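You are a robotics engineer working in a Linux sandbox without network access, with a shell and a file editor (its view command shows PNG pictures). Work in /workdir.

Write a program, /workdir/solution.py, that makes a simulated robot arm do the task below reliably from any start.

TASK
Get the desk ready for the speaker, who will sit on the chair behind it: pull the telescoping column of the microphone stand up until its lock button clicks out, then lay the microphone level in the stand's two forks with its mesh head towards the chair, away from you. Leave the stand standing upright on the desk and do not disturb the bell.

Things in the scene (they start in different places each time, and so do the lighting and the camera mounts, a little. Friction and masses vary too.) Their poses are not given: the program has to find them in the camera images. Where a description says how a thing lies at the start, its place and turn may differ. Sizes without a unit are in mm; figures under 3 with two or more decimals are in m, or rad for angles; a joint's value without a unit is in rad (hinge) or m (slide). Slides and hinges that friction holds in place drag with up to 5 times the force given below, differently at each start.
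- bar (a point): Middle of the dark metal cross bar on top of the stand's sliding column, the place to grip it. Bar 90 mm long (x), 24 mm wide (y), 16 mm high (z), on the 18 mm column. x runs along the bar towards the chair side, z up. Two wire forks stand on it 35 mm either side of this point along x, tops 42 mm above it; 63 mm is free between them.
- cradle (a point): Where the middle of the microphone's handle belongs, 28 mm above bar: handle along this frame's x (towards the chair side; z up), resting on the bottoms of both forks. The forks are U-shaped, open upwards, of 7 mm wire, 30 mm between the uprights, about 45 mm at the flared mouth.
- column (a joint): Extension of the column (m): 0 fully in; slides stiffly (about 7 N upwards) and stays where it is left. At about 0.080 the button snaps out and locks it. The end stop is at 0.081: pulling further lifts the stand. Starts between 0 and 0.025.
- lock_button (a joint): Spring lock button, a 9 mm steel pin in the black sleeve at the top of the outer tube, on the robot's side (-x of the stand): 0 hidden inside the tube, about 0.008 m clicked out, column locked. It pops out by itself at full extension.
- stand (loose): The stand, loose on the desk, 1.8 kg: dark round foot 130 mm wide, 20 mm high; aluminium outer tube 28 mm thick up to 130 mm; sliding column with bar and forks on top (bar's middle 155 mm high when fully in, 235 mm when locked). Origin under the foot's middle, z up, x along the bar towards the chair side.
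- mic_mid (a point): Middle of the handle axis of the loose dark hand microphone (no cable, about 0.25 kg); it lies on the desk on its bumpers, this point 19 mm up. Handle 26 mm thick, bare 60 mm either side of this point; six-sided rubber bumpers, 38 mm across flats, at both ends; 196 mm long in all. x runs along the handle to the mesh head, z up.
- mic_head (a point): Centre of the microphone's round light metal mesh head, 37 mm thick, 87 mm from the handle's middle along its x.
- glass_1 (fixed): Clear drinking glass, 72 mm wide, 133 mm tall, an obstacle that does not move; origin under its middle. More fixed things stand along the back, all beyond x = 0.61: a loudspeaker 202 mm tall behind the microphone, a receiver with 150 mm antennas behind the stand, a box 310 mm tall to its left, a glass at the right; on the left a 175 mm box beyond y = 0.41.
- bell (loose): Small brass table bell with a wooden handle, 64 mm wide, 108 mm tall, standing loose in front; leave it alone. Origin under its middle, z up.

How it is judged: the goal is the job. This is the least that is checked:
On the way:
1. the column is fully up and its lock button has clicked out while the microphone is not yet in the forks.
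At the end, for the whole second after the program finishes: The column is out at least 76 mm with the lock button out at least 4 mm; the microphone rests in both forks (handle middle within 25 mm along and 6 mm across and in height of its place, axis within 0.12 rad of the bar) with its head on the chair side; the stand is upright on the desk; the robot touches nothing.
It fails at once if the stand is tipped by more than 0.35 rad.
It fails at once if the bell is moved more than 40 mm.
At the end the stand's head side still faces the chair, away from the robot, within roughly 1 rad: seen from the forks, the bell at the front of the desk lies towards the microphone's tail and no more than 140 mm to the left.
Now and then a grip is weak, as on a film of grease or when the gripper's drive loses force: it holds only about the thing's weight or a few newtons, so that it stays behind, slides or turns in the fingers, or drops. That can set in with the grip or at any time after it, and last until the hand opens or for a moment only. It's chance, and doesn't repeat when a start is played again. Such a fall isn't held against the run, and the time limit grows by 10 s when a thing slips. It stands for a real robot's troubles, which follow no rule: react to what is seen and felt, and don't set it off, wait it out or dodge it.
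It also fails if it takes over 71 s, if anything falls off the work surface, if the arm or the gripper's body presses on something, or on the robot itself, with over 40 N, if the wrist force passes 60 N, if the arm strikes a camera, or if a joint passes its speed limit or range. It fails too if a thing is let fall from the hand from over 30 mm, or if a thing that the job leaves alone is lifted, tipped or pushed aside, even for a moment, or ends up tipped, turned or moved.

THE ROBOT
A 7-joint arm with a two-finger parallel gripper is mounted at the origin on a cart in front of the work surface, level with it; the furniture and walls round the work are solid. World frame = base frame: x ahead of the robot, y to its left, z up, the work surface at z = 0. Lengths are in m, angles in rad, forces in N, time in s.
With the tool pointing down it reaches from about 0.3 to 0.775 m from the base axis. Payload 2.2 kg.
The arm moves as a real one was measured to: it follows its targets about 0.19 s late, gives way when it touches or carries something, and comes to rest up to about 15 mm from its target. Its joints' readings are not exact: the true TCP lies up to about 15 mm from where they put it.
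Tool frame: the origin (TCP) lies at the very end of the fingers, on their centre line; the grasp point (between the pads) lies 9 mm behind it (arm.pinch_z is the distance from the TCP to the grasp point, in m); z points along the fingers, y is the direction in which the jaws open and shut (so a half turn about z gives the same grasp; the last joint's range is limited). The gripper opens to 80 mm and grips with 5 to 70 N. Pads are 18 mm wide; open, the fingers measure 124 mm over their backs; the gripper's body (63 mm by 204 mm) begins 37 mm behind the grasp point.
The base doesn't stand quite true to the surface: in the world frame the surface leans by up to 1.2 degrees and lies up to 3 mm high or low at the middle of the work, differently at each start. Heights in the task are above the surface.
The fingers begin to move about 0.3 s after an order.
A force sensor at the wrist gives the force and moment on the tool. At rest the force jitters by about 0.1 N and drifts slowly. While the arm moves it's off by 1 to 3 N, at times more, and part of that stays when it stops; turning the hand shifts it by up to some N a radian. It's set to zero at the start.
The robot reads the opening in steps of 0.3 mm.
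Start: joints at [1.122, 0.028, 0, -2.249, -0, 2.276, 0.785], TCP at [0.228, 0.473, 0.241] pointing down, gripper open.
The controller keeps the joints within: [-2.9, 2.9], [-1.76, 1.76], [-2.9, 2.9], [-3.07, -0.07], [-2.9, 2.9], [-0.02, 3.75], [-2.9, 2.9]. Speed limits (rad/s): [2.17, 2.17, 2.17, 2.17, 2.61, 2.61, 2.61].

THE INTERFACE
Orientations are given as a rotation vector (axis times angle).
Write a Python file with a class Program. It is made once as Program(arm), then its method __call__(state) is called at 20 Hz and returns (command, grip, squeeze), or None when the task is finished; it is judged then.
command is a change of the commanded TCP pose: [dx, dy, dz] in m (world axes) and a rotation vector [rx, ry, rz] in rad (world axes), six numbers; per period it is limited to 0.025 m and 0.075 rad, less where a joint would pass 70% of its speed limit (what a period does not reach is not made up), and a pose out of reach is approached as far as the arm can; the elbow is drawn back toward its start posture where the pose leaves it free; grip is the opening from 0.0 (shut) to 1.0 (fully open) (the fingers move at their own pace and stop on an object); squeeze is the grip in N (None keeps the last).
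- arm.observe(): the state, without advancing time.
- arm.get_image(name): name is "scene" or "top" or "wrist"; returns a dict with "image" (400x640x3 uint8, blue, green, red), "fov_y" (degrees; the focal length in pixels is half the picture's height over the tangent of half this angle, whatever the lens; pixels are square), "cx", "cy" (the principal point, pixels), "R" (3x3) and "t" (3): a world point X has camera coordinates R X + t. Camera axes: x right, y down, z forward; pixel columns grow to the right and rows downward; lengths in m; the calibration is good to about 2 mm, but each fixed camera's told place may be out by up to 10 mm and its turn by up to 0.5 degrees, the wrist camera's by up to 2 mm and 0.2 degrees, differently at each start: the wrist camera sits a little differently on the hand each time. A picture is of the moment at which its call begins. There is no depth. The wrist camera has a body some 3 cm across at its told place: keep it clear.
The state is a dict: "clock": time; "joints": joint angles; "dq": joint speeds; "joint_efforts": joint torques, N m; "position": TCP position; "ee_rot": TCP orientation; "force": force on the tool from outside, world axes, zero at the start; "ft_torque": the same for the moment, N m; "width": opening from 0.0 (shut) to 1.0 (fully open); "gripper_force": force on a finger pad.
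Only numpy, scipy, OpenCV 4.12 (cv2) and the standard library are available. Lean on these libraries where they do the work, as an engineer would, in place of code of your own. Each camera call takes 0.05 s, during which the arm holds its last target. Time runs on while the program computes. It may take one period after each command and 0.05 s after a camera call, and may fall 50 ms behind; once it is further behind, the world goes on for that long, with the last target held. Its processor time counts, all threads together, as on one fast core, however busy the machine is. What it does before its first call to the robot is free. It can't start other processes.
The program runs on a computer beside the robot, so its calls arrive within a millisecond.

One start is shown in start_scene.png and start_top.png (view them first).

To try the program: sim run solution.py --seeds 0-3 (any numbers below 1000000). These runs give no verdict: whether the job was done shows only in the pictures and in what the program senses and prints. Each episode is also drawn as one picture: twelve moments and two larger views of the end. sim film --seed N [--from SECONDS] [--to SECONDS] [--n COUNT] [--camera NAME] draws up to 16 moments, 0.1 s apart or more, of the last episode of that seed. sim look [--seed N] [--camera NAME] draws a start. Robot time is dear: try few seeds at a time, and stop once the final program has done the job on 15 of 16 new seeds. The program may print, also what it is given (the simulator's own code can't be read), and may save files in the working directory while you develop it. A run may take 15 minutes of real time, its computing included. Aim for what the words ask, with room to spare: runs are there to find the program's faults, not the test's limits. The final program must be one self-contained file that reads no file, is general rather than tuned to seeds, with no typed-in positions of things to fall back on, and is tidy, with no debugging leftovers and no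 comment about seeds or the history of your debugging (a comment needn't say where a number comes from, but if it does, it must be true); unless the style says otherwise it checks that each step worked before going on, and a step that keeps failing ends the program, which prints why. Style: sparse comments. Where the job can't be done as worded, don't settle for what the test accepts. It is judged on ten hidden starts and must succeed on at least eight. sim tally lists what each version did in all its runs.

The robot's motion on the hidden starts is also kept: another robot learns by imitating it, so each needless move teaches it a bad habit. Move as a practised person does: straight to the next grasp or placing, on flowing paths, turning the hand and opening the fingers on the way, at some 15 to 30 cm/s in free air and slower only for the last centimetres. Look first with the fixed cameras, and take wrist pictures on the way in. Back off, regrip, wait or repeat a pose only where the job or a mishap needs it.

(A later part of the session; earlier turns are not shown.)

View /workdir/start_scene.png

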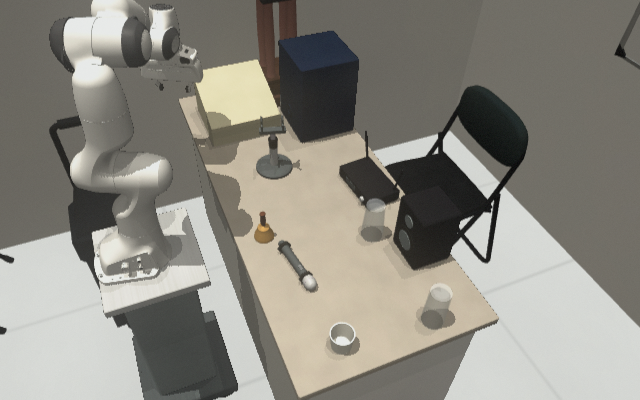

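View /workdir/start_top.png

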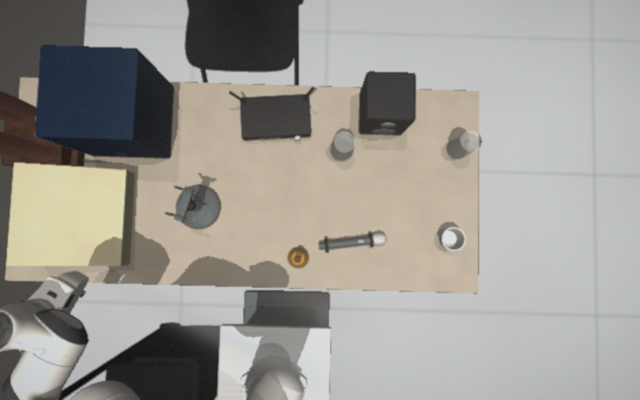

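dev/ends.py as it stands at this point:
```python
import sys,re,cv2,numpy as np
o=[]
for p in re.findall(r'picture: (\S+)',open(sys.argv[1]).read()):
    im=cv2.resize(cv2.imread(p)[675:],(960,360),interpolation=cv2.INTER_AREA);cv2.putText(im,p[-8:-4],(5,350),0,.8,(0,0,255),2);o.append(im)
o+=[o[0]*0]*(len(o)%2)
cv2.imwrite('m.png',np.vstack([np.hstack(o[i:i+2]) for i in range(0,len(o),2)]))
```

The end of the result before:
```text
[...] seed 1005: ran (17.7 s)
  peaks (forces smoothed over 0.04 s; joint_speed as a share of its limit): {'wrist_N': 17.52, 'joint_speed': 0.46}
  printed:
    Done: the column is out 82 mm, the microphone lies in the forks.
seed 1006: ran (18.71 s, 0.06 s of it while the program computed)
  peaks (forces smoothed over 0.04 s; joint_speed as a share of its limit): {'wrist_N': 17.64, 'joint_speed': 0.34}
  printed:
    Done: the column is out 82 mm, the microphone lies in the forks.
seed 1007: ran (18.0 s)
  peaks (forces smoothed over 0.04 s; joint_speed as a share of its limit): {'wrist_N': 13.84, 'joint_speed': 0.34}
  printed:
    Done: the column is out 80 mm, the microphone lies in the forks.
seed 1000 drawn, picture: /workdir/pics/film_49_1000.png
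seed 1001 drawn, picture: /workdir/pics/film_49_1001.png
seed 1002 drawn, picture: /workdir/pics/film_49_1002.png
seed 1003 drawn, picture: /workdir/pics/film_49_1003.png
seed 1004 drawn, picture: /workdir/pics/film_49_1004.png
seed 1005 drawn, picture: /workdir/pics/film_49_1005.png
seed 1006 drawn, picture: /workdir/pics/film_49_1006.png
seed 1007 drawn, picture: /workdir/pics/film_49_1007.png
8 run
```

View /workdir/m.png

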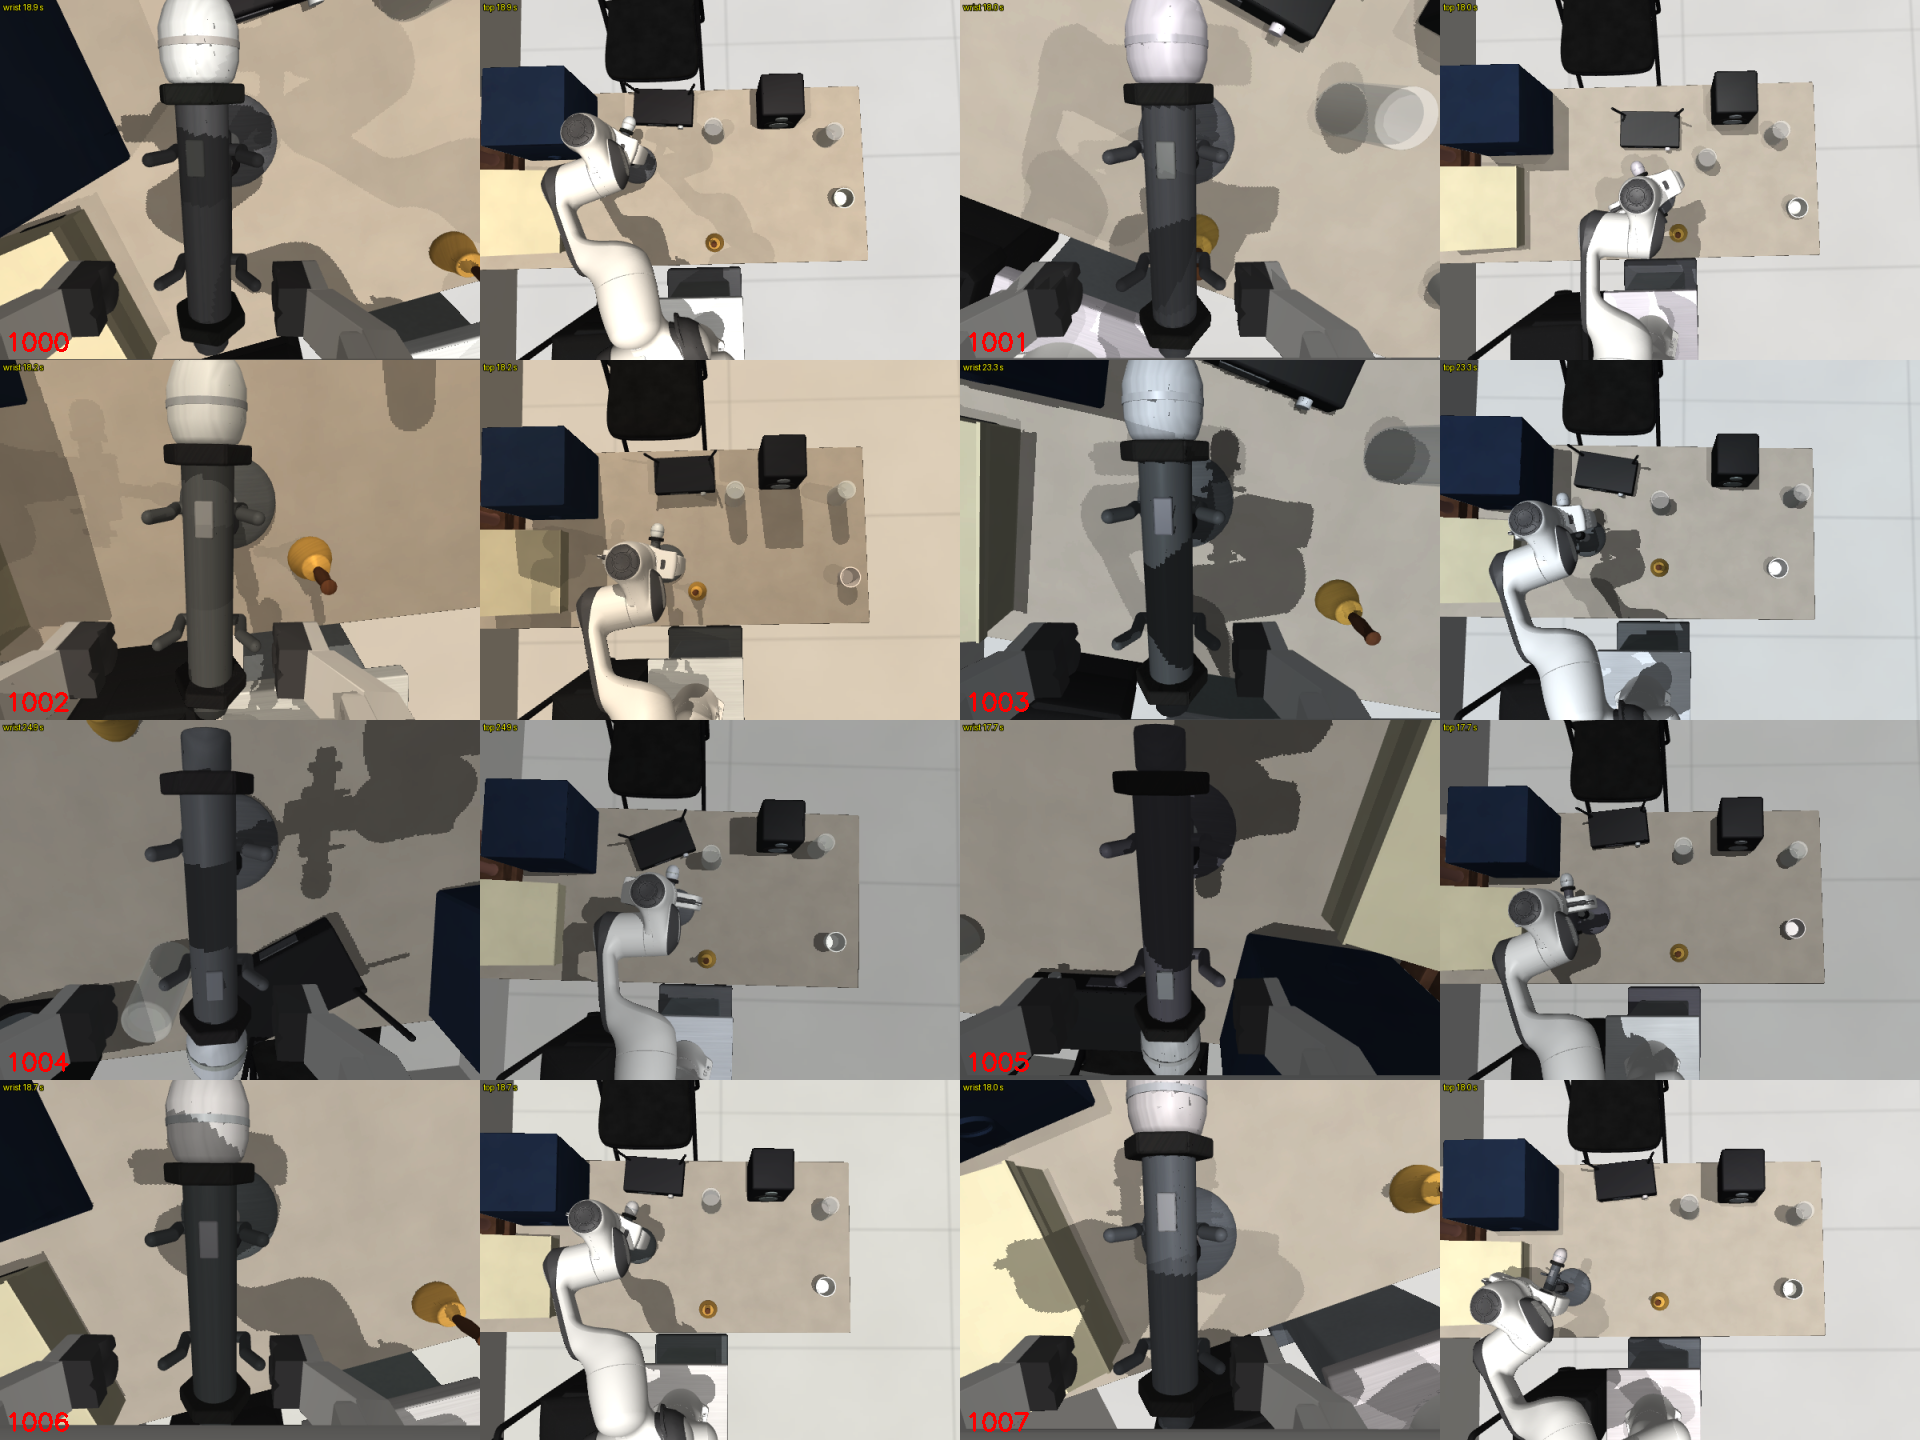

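```bash
cd /workdir; sim run solution.py --seeds 1008-1015 | tee f2.txt | grep -v drawn; python3 dev/ends.py f2.txt
a=$(sim film --seed 1003 --from 10.5 --to 20.5 --n 16 --camera wrist | grep -o '/workdir\S*'); b=$(sim film --seed 1004 --from 9 --to 19 --n 12 | grep -o '/workdir\S*'); python3 -c "
import cv2,numpy as np
a,b=cv2.imread('$a'),cv2.imread('$b');print(a.shape,b.shape);b=cv2.resize(b,None,fx=a.shape[1]/b.shape[1],fy=a.shape[1]/b.shape[1]);cv2.imwrite('m2.png',np.vstack([a,b]))"
```

View /workdir/m.png

View /workdir/m2.png

```text
seed 1008: ran (19.16 s, 0.06 s of it while the program computed)
  peaks (forces smoothed over 0.04 s; joint_speed as a share of its limit): {'wrist_N': 17.73, 'joint_speed': 0.38}
  printed:
    Done: the column is out 82 mm, the microphone lies in the forks.
seed 1009: ran (19.16 s, 0.06 s of it while the program computed)
  peaks (forces smoothed over 0.04 s; joint_speed as a share of its limit): {'wrist_N': 14.25, 'joint_speed': 0.71}
  printed:
    Done: the column is out 82 mm, the microphone lies in the forks.
seed 1010: ran (18.4 s)
  peaks (forces smoothed over 0.04 s; joint_speed as a share of its limit): {'wrist_N': 17.71, 'joint_speed': 0.49}
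  printed:
    Done: the column is out 80 mm, the microphone lies in the forks.
seed 1011: ran (17.57 s, 0.07 s of it while the program computed)
  peaks (forces smoothed over 0.04 s; joint_speed as a share of its limit): {'wrist_N': 17.58, 'joint_speed': 0.56}
  printed:
    Done: the column is out 82 mm, the microphone lies in the forks.
seed 1012: ran (17.29 s, 0.09 s of it while the program computed)
  peaks (forces smoothed over 0.04 s; joint_speed as a share of its limit): {'wrist_N': 13.6, 'joint_speed': 0.59}
  printed:
    Done: the column is out 83 mm, the microphone lies in the forks.
seed 1013: ran (18.97 s, 0.07 s of it while the program computed)
  peaks (forces smoothed over 0.04 s; joint_speed as a share of its limit): {'wrist_N': 17.66, 'joint_speed': 0.39}
  printed:
    Done: the column is out 81 mm, the microphone lies in the forks.
seed 1014: ran (18.97 s, 0.12 s of it while the program computed)
  peaks (forces smoothed over 0.04 s; joint_speed as a share of its limit): {'wrist_N': 17.8, 'joint_speed': 0.48}
  printed:
    Done: the column is out 81 mm, the microphone lies in the forks.
seed 1015: ran (23.7 s)
  peaks (forces smoothed over 0.04 s; joint_speed as a share of its limit): {'wrist_N': 17.7, 'joint_speed': 0.39}
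  printed:
    The microphone slipped out of the fingers.
    Done: the column is out 82 mm, the microphone lies in the forks.
8 run
(900, 1200, 3) (675, 1200, 3)
```

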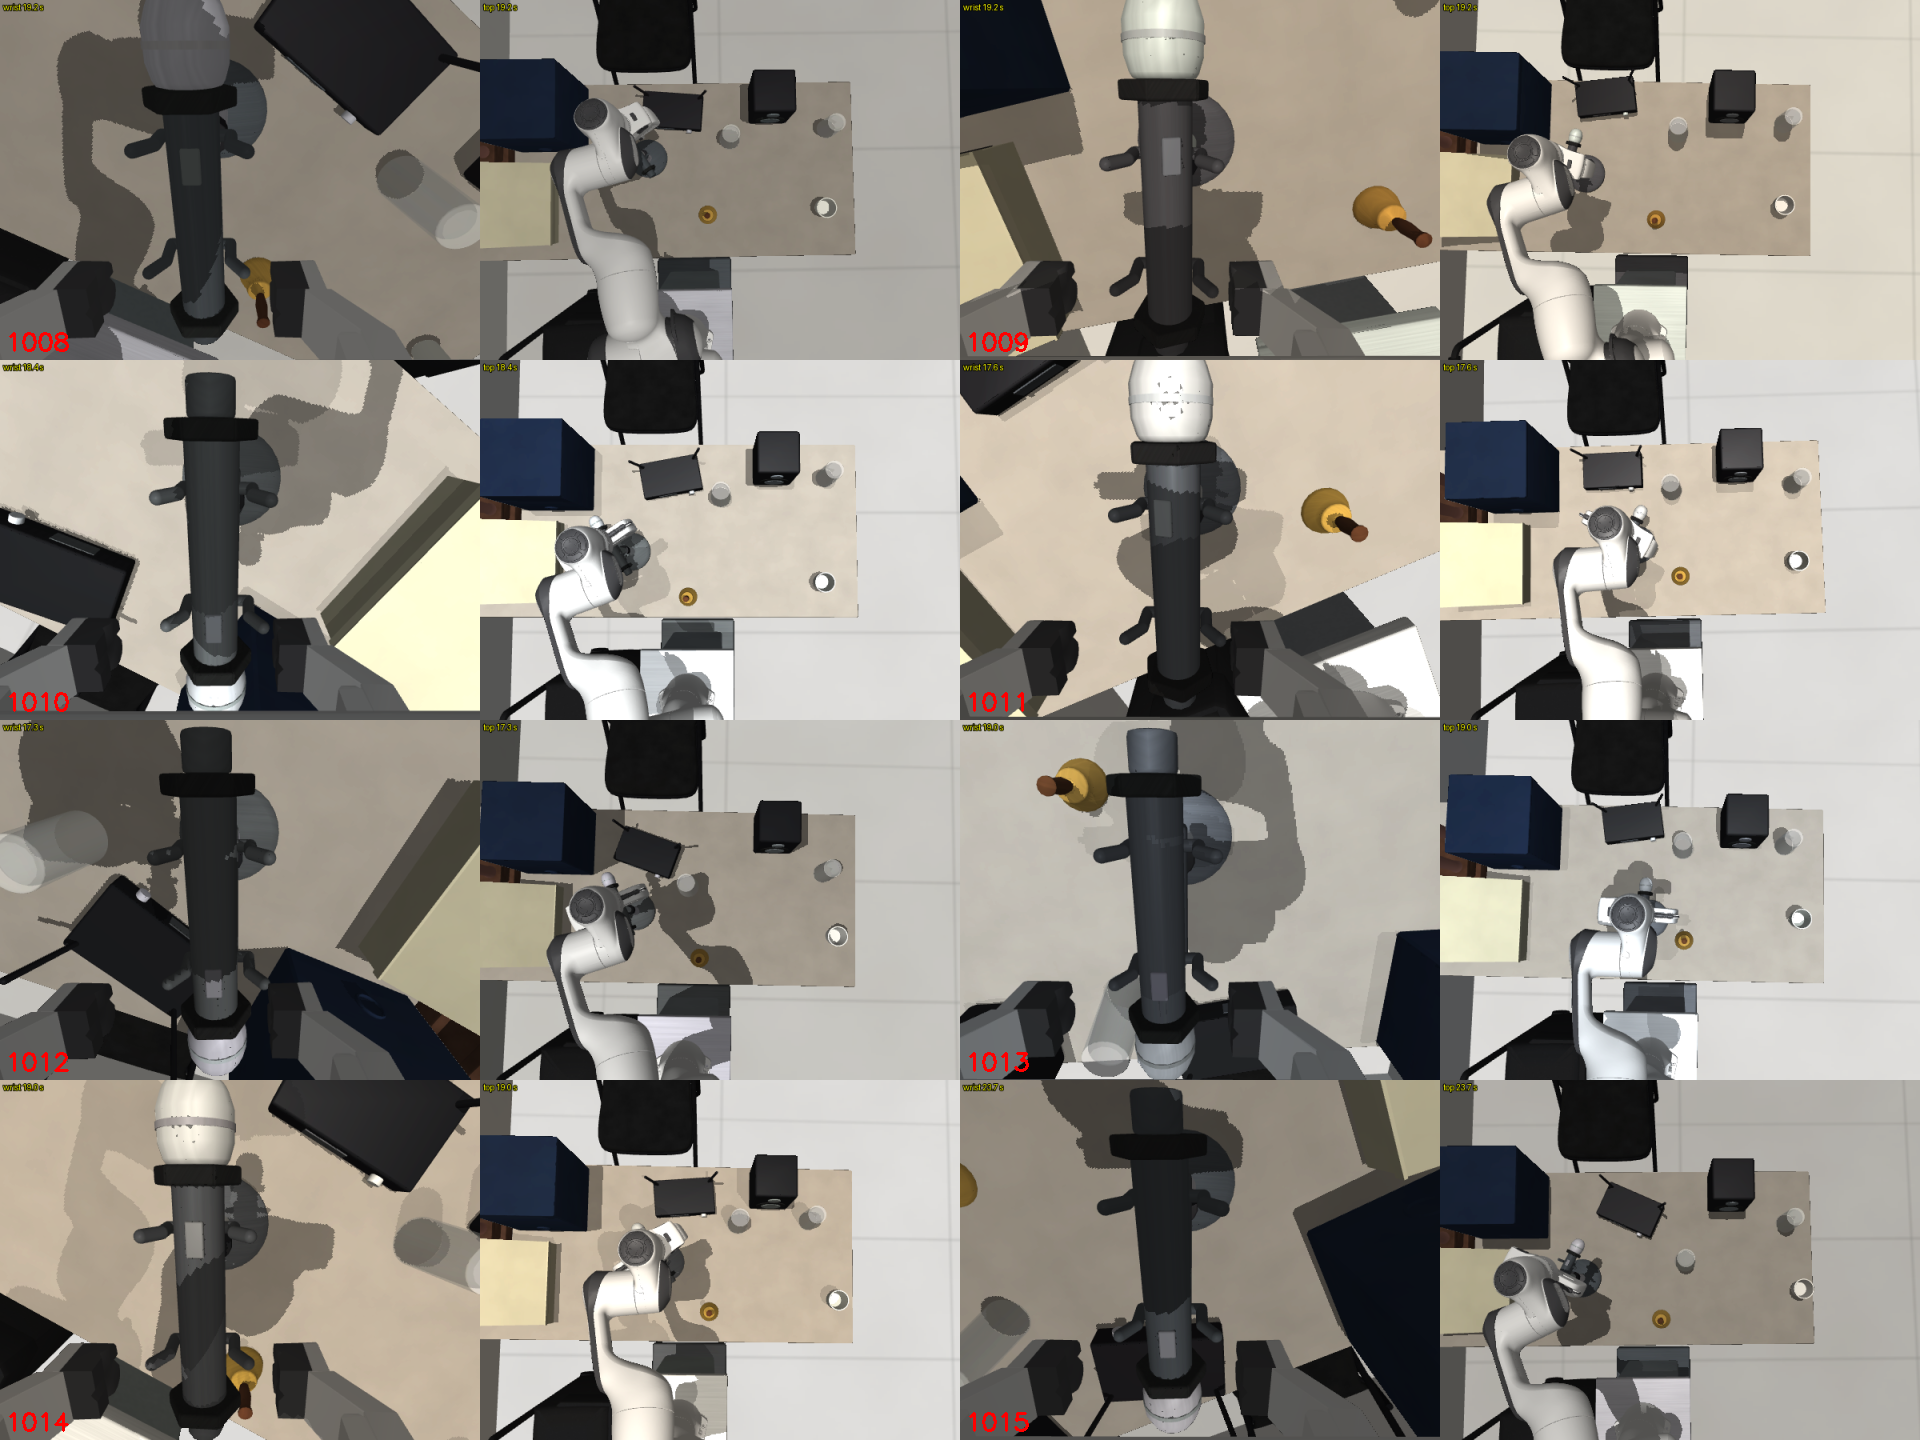

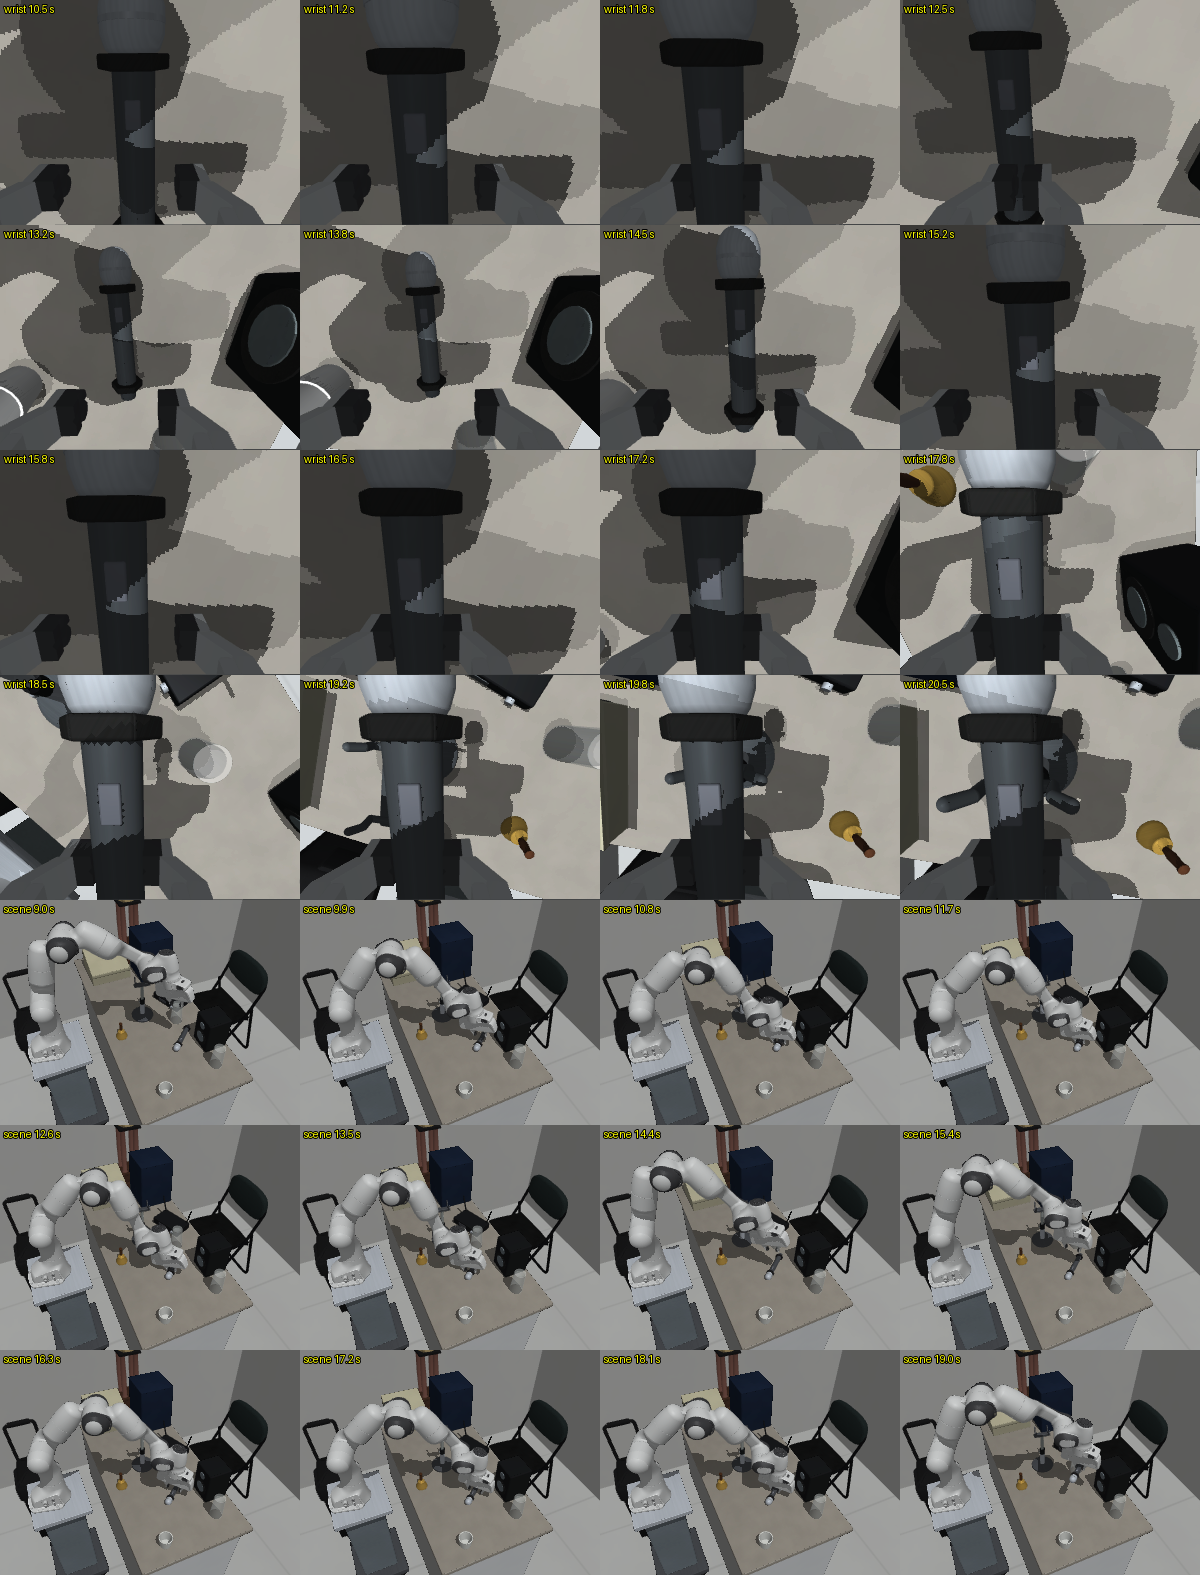

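```bash
cd /workdir; f(){ sim film --seed $1 --from $2 --to $3 --n $4 --camera wrist | grep -o '/workdir\S*'; }
python3 - $(f 1012 8.0 8.3 4) $(f 1012 13.2 13.8 4) $(f 1003 8.4 9.0 4) $(f 1009 8.0 8.6 4) $(f 1007 7.6 8.2 4) $(f 1015 11.3 13.4 8) <<'E'
import sys,cv2,numpy as np
I=[cv2.imread(p) for p in sys.argv[1:]];print([i.shape for i in I])
cv2.imwrite('m.png',np.vstack([cv2.resize(np.clip(i*1.4,0,255).astype(np.uint8),(2000,int(i.shape[0]*2000/i.shape[1])),interpolation=cv2.INTER_CUBIC) for i in I]))
E
sim tally | tail -8; grep -n "open(\|seed\|pickle" solution.py
```

View /workdir/m.png

```text
[(900, 1200, 3), (900, 1200, 3), (900, 1200, 3), (900, 1200, 3), (900, 1200, 3), (900, 1200, 3)]
version 7, dev/dbg.py: 2 runs, on seeds 27,58; peak wrist force 18 N, highest fall 0 mm, largest shift of a thing to be left alone 0 mm
version 8, dev/dbg.py: 1 runs, on seeds 4; peak wrist force 18 N, highest fall 0 mm, largest shift of a thing to be left alone 0 mm
version 9, dev/dbg.py: 1 runs, on seeds 5; peak wrist force 18 N, highest fall 172 mm, largest shift of a thing to be left alone 0 mm
version 10, dev/dbg.py: 1 runs, on seeds 7; peak wrist force 18 N, highest fall 0 mm, largest shift of a thing to be left alone 0 mm
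version 11, dev/dbg.py: 1 runs, on seeds 8; peak wrist force 18 N, highest fall 0 mm, largest shift of a thing to be left alone 0 mm
version 12, dev/dbg.py: 1 runs, on seeds 8; peak wrist force 18 N, highest fall 0 mm, largest shift of a thing to be left alone 0 mm
version 13, dev/dbg.py: 2 runs, on seeds 9-10; peak wrist force 18 N, highest fall 271 mm, largest shift of a thing to be left alone 0 mm
version 14, solution.py as it stands: 16 runs, on seeds 1000-1015; peak wrist force 18 N, highest fall 0 mm, largest shift of a thing to be left alone 0 mm
```

```text
read_image /workdir/m.png failed: ret.returncode=1, ret.stderr=b'convert: the picture is 2000x9000 pixels; each side may be at most 4096\n'
```

```bash
cd /workdir; python3 -c "
import cv2,numpy as np
m=cv2.imread('m.png');T=[cv2.resize(m[i*1500:(i+1)*1500],(1000,750),interpolation=cv2.INTER_AREA) for i in range(6)]
cv2.imwrite('m.png',np.vstack([np.hstack(T[i:i+2]) for i in(0,2,4)]))"; sim tally | head -7
```

View /workdir/m.png

```text
versions 1-2: 20 runs
version 3, dev/dbg.py: 1 runs, on seeds 1; peak wrist force 16 N, highest fall 0 mm, largest shift of a thing to be left alone 0 mm
version 4, dev/dbg.py: 2 runs, on seeds 0,2; peak wrist force 22 N, highest fall 0 mm, largest shift of a thing to be left alone 0 mm
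version 5, dev/dbg.py: 8 runs, on seeds 1,3,11,13,19,27,58,111; peak wrist force 31 N, highest fall 0 mm, largest shift of a thing to be left alone 0 mm
version 6, dev/dbg.py: 1 runs, on seeds 58; peak wrist force 28 N, highest fall 0 mm, largest shift of a thing to be left alone 0 mm
version 7, dev/dbg.py: 2 runs, on seeds 27,58; peak wrist force 18 N, highest fall 0 mm, largest shift of a thing to be left alone 0 mm
version 8, dev/dbg.py: 1 runs, on seeds 4; peak wrist force 18 N, highest fall 0 mm, largest shift of a thing to be left alone 0 mm
```

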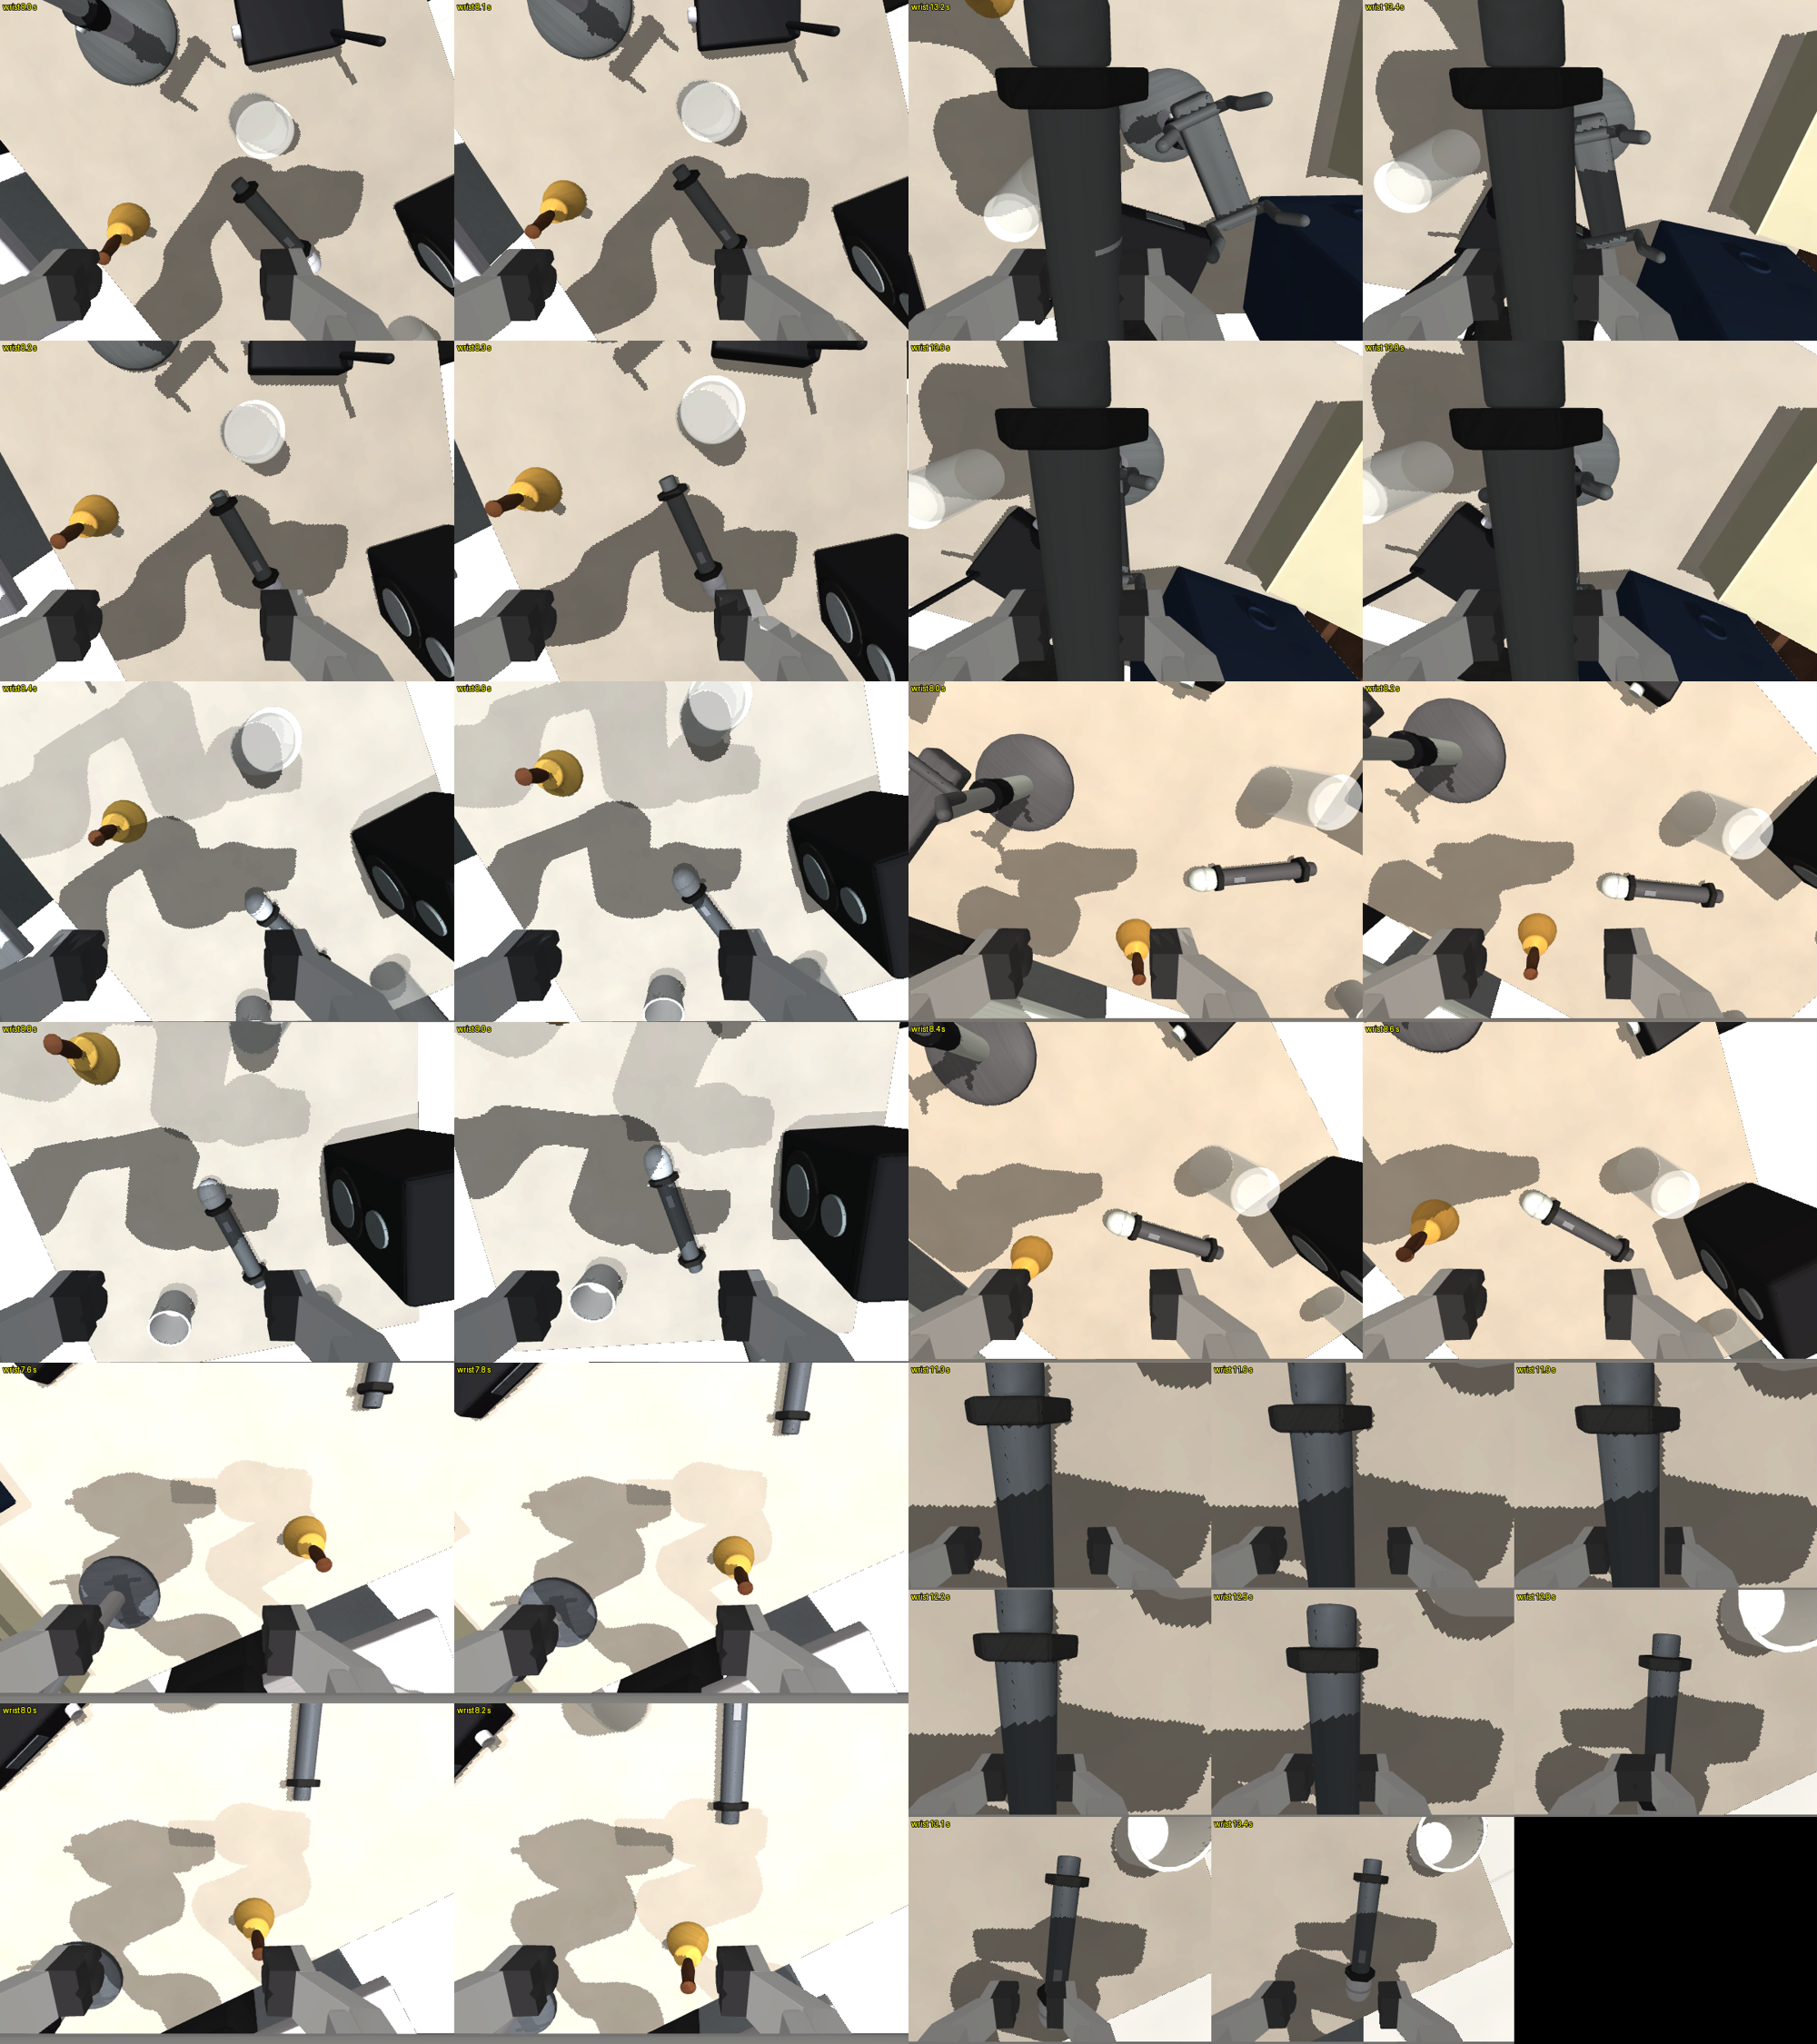

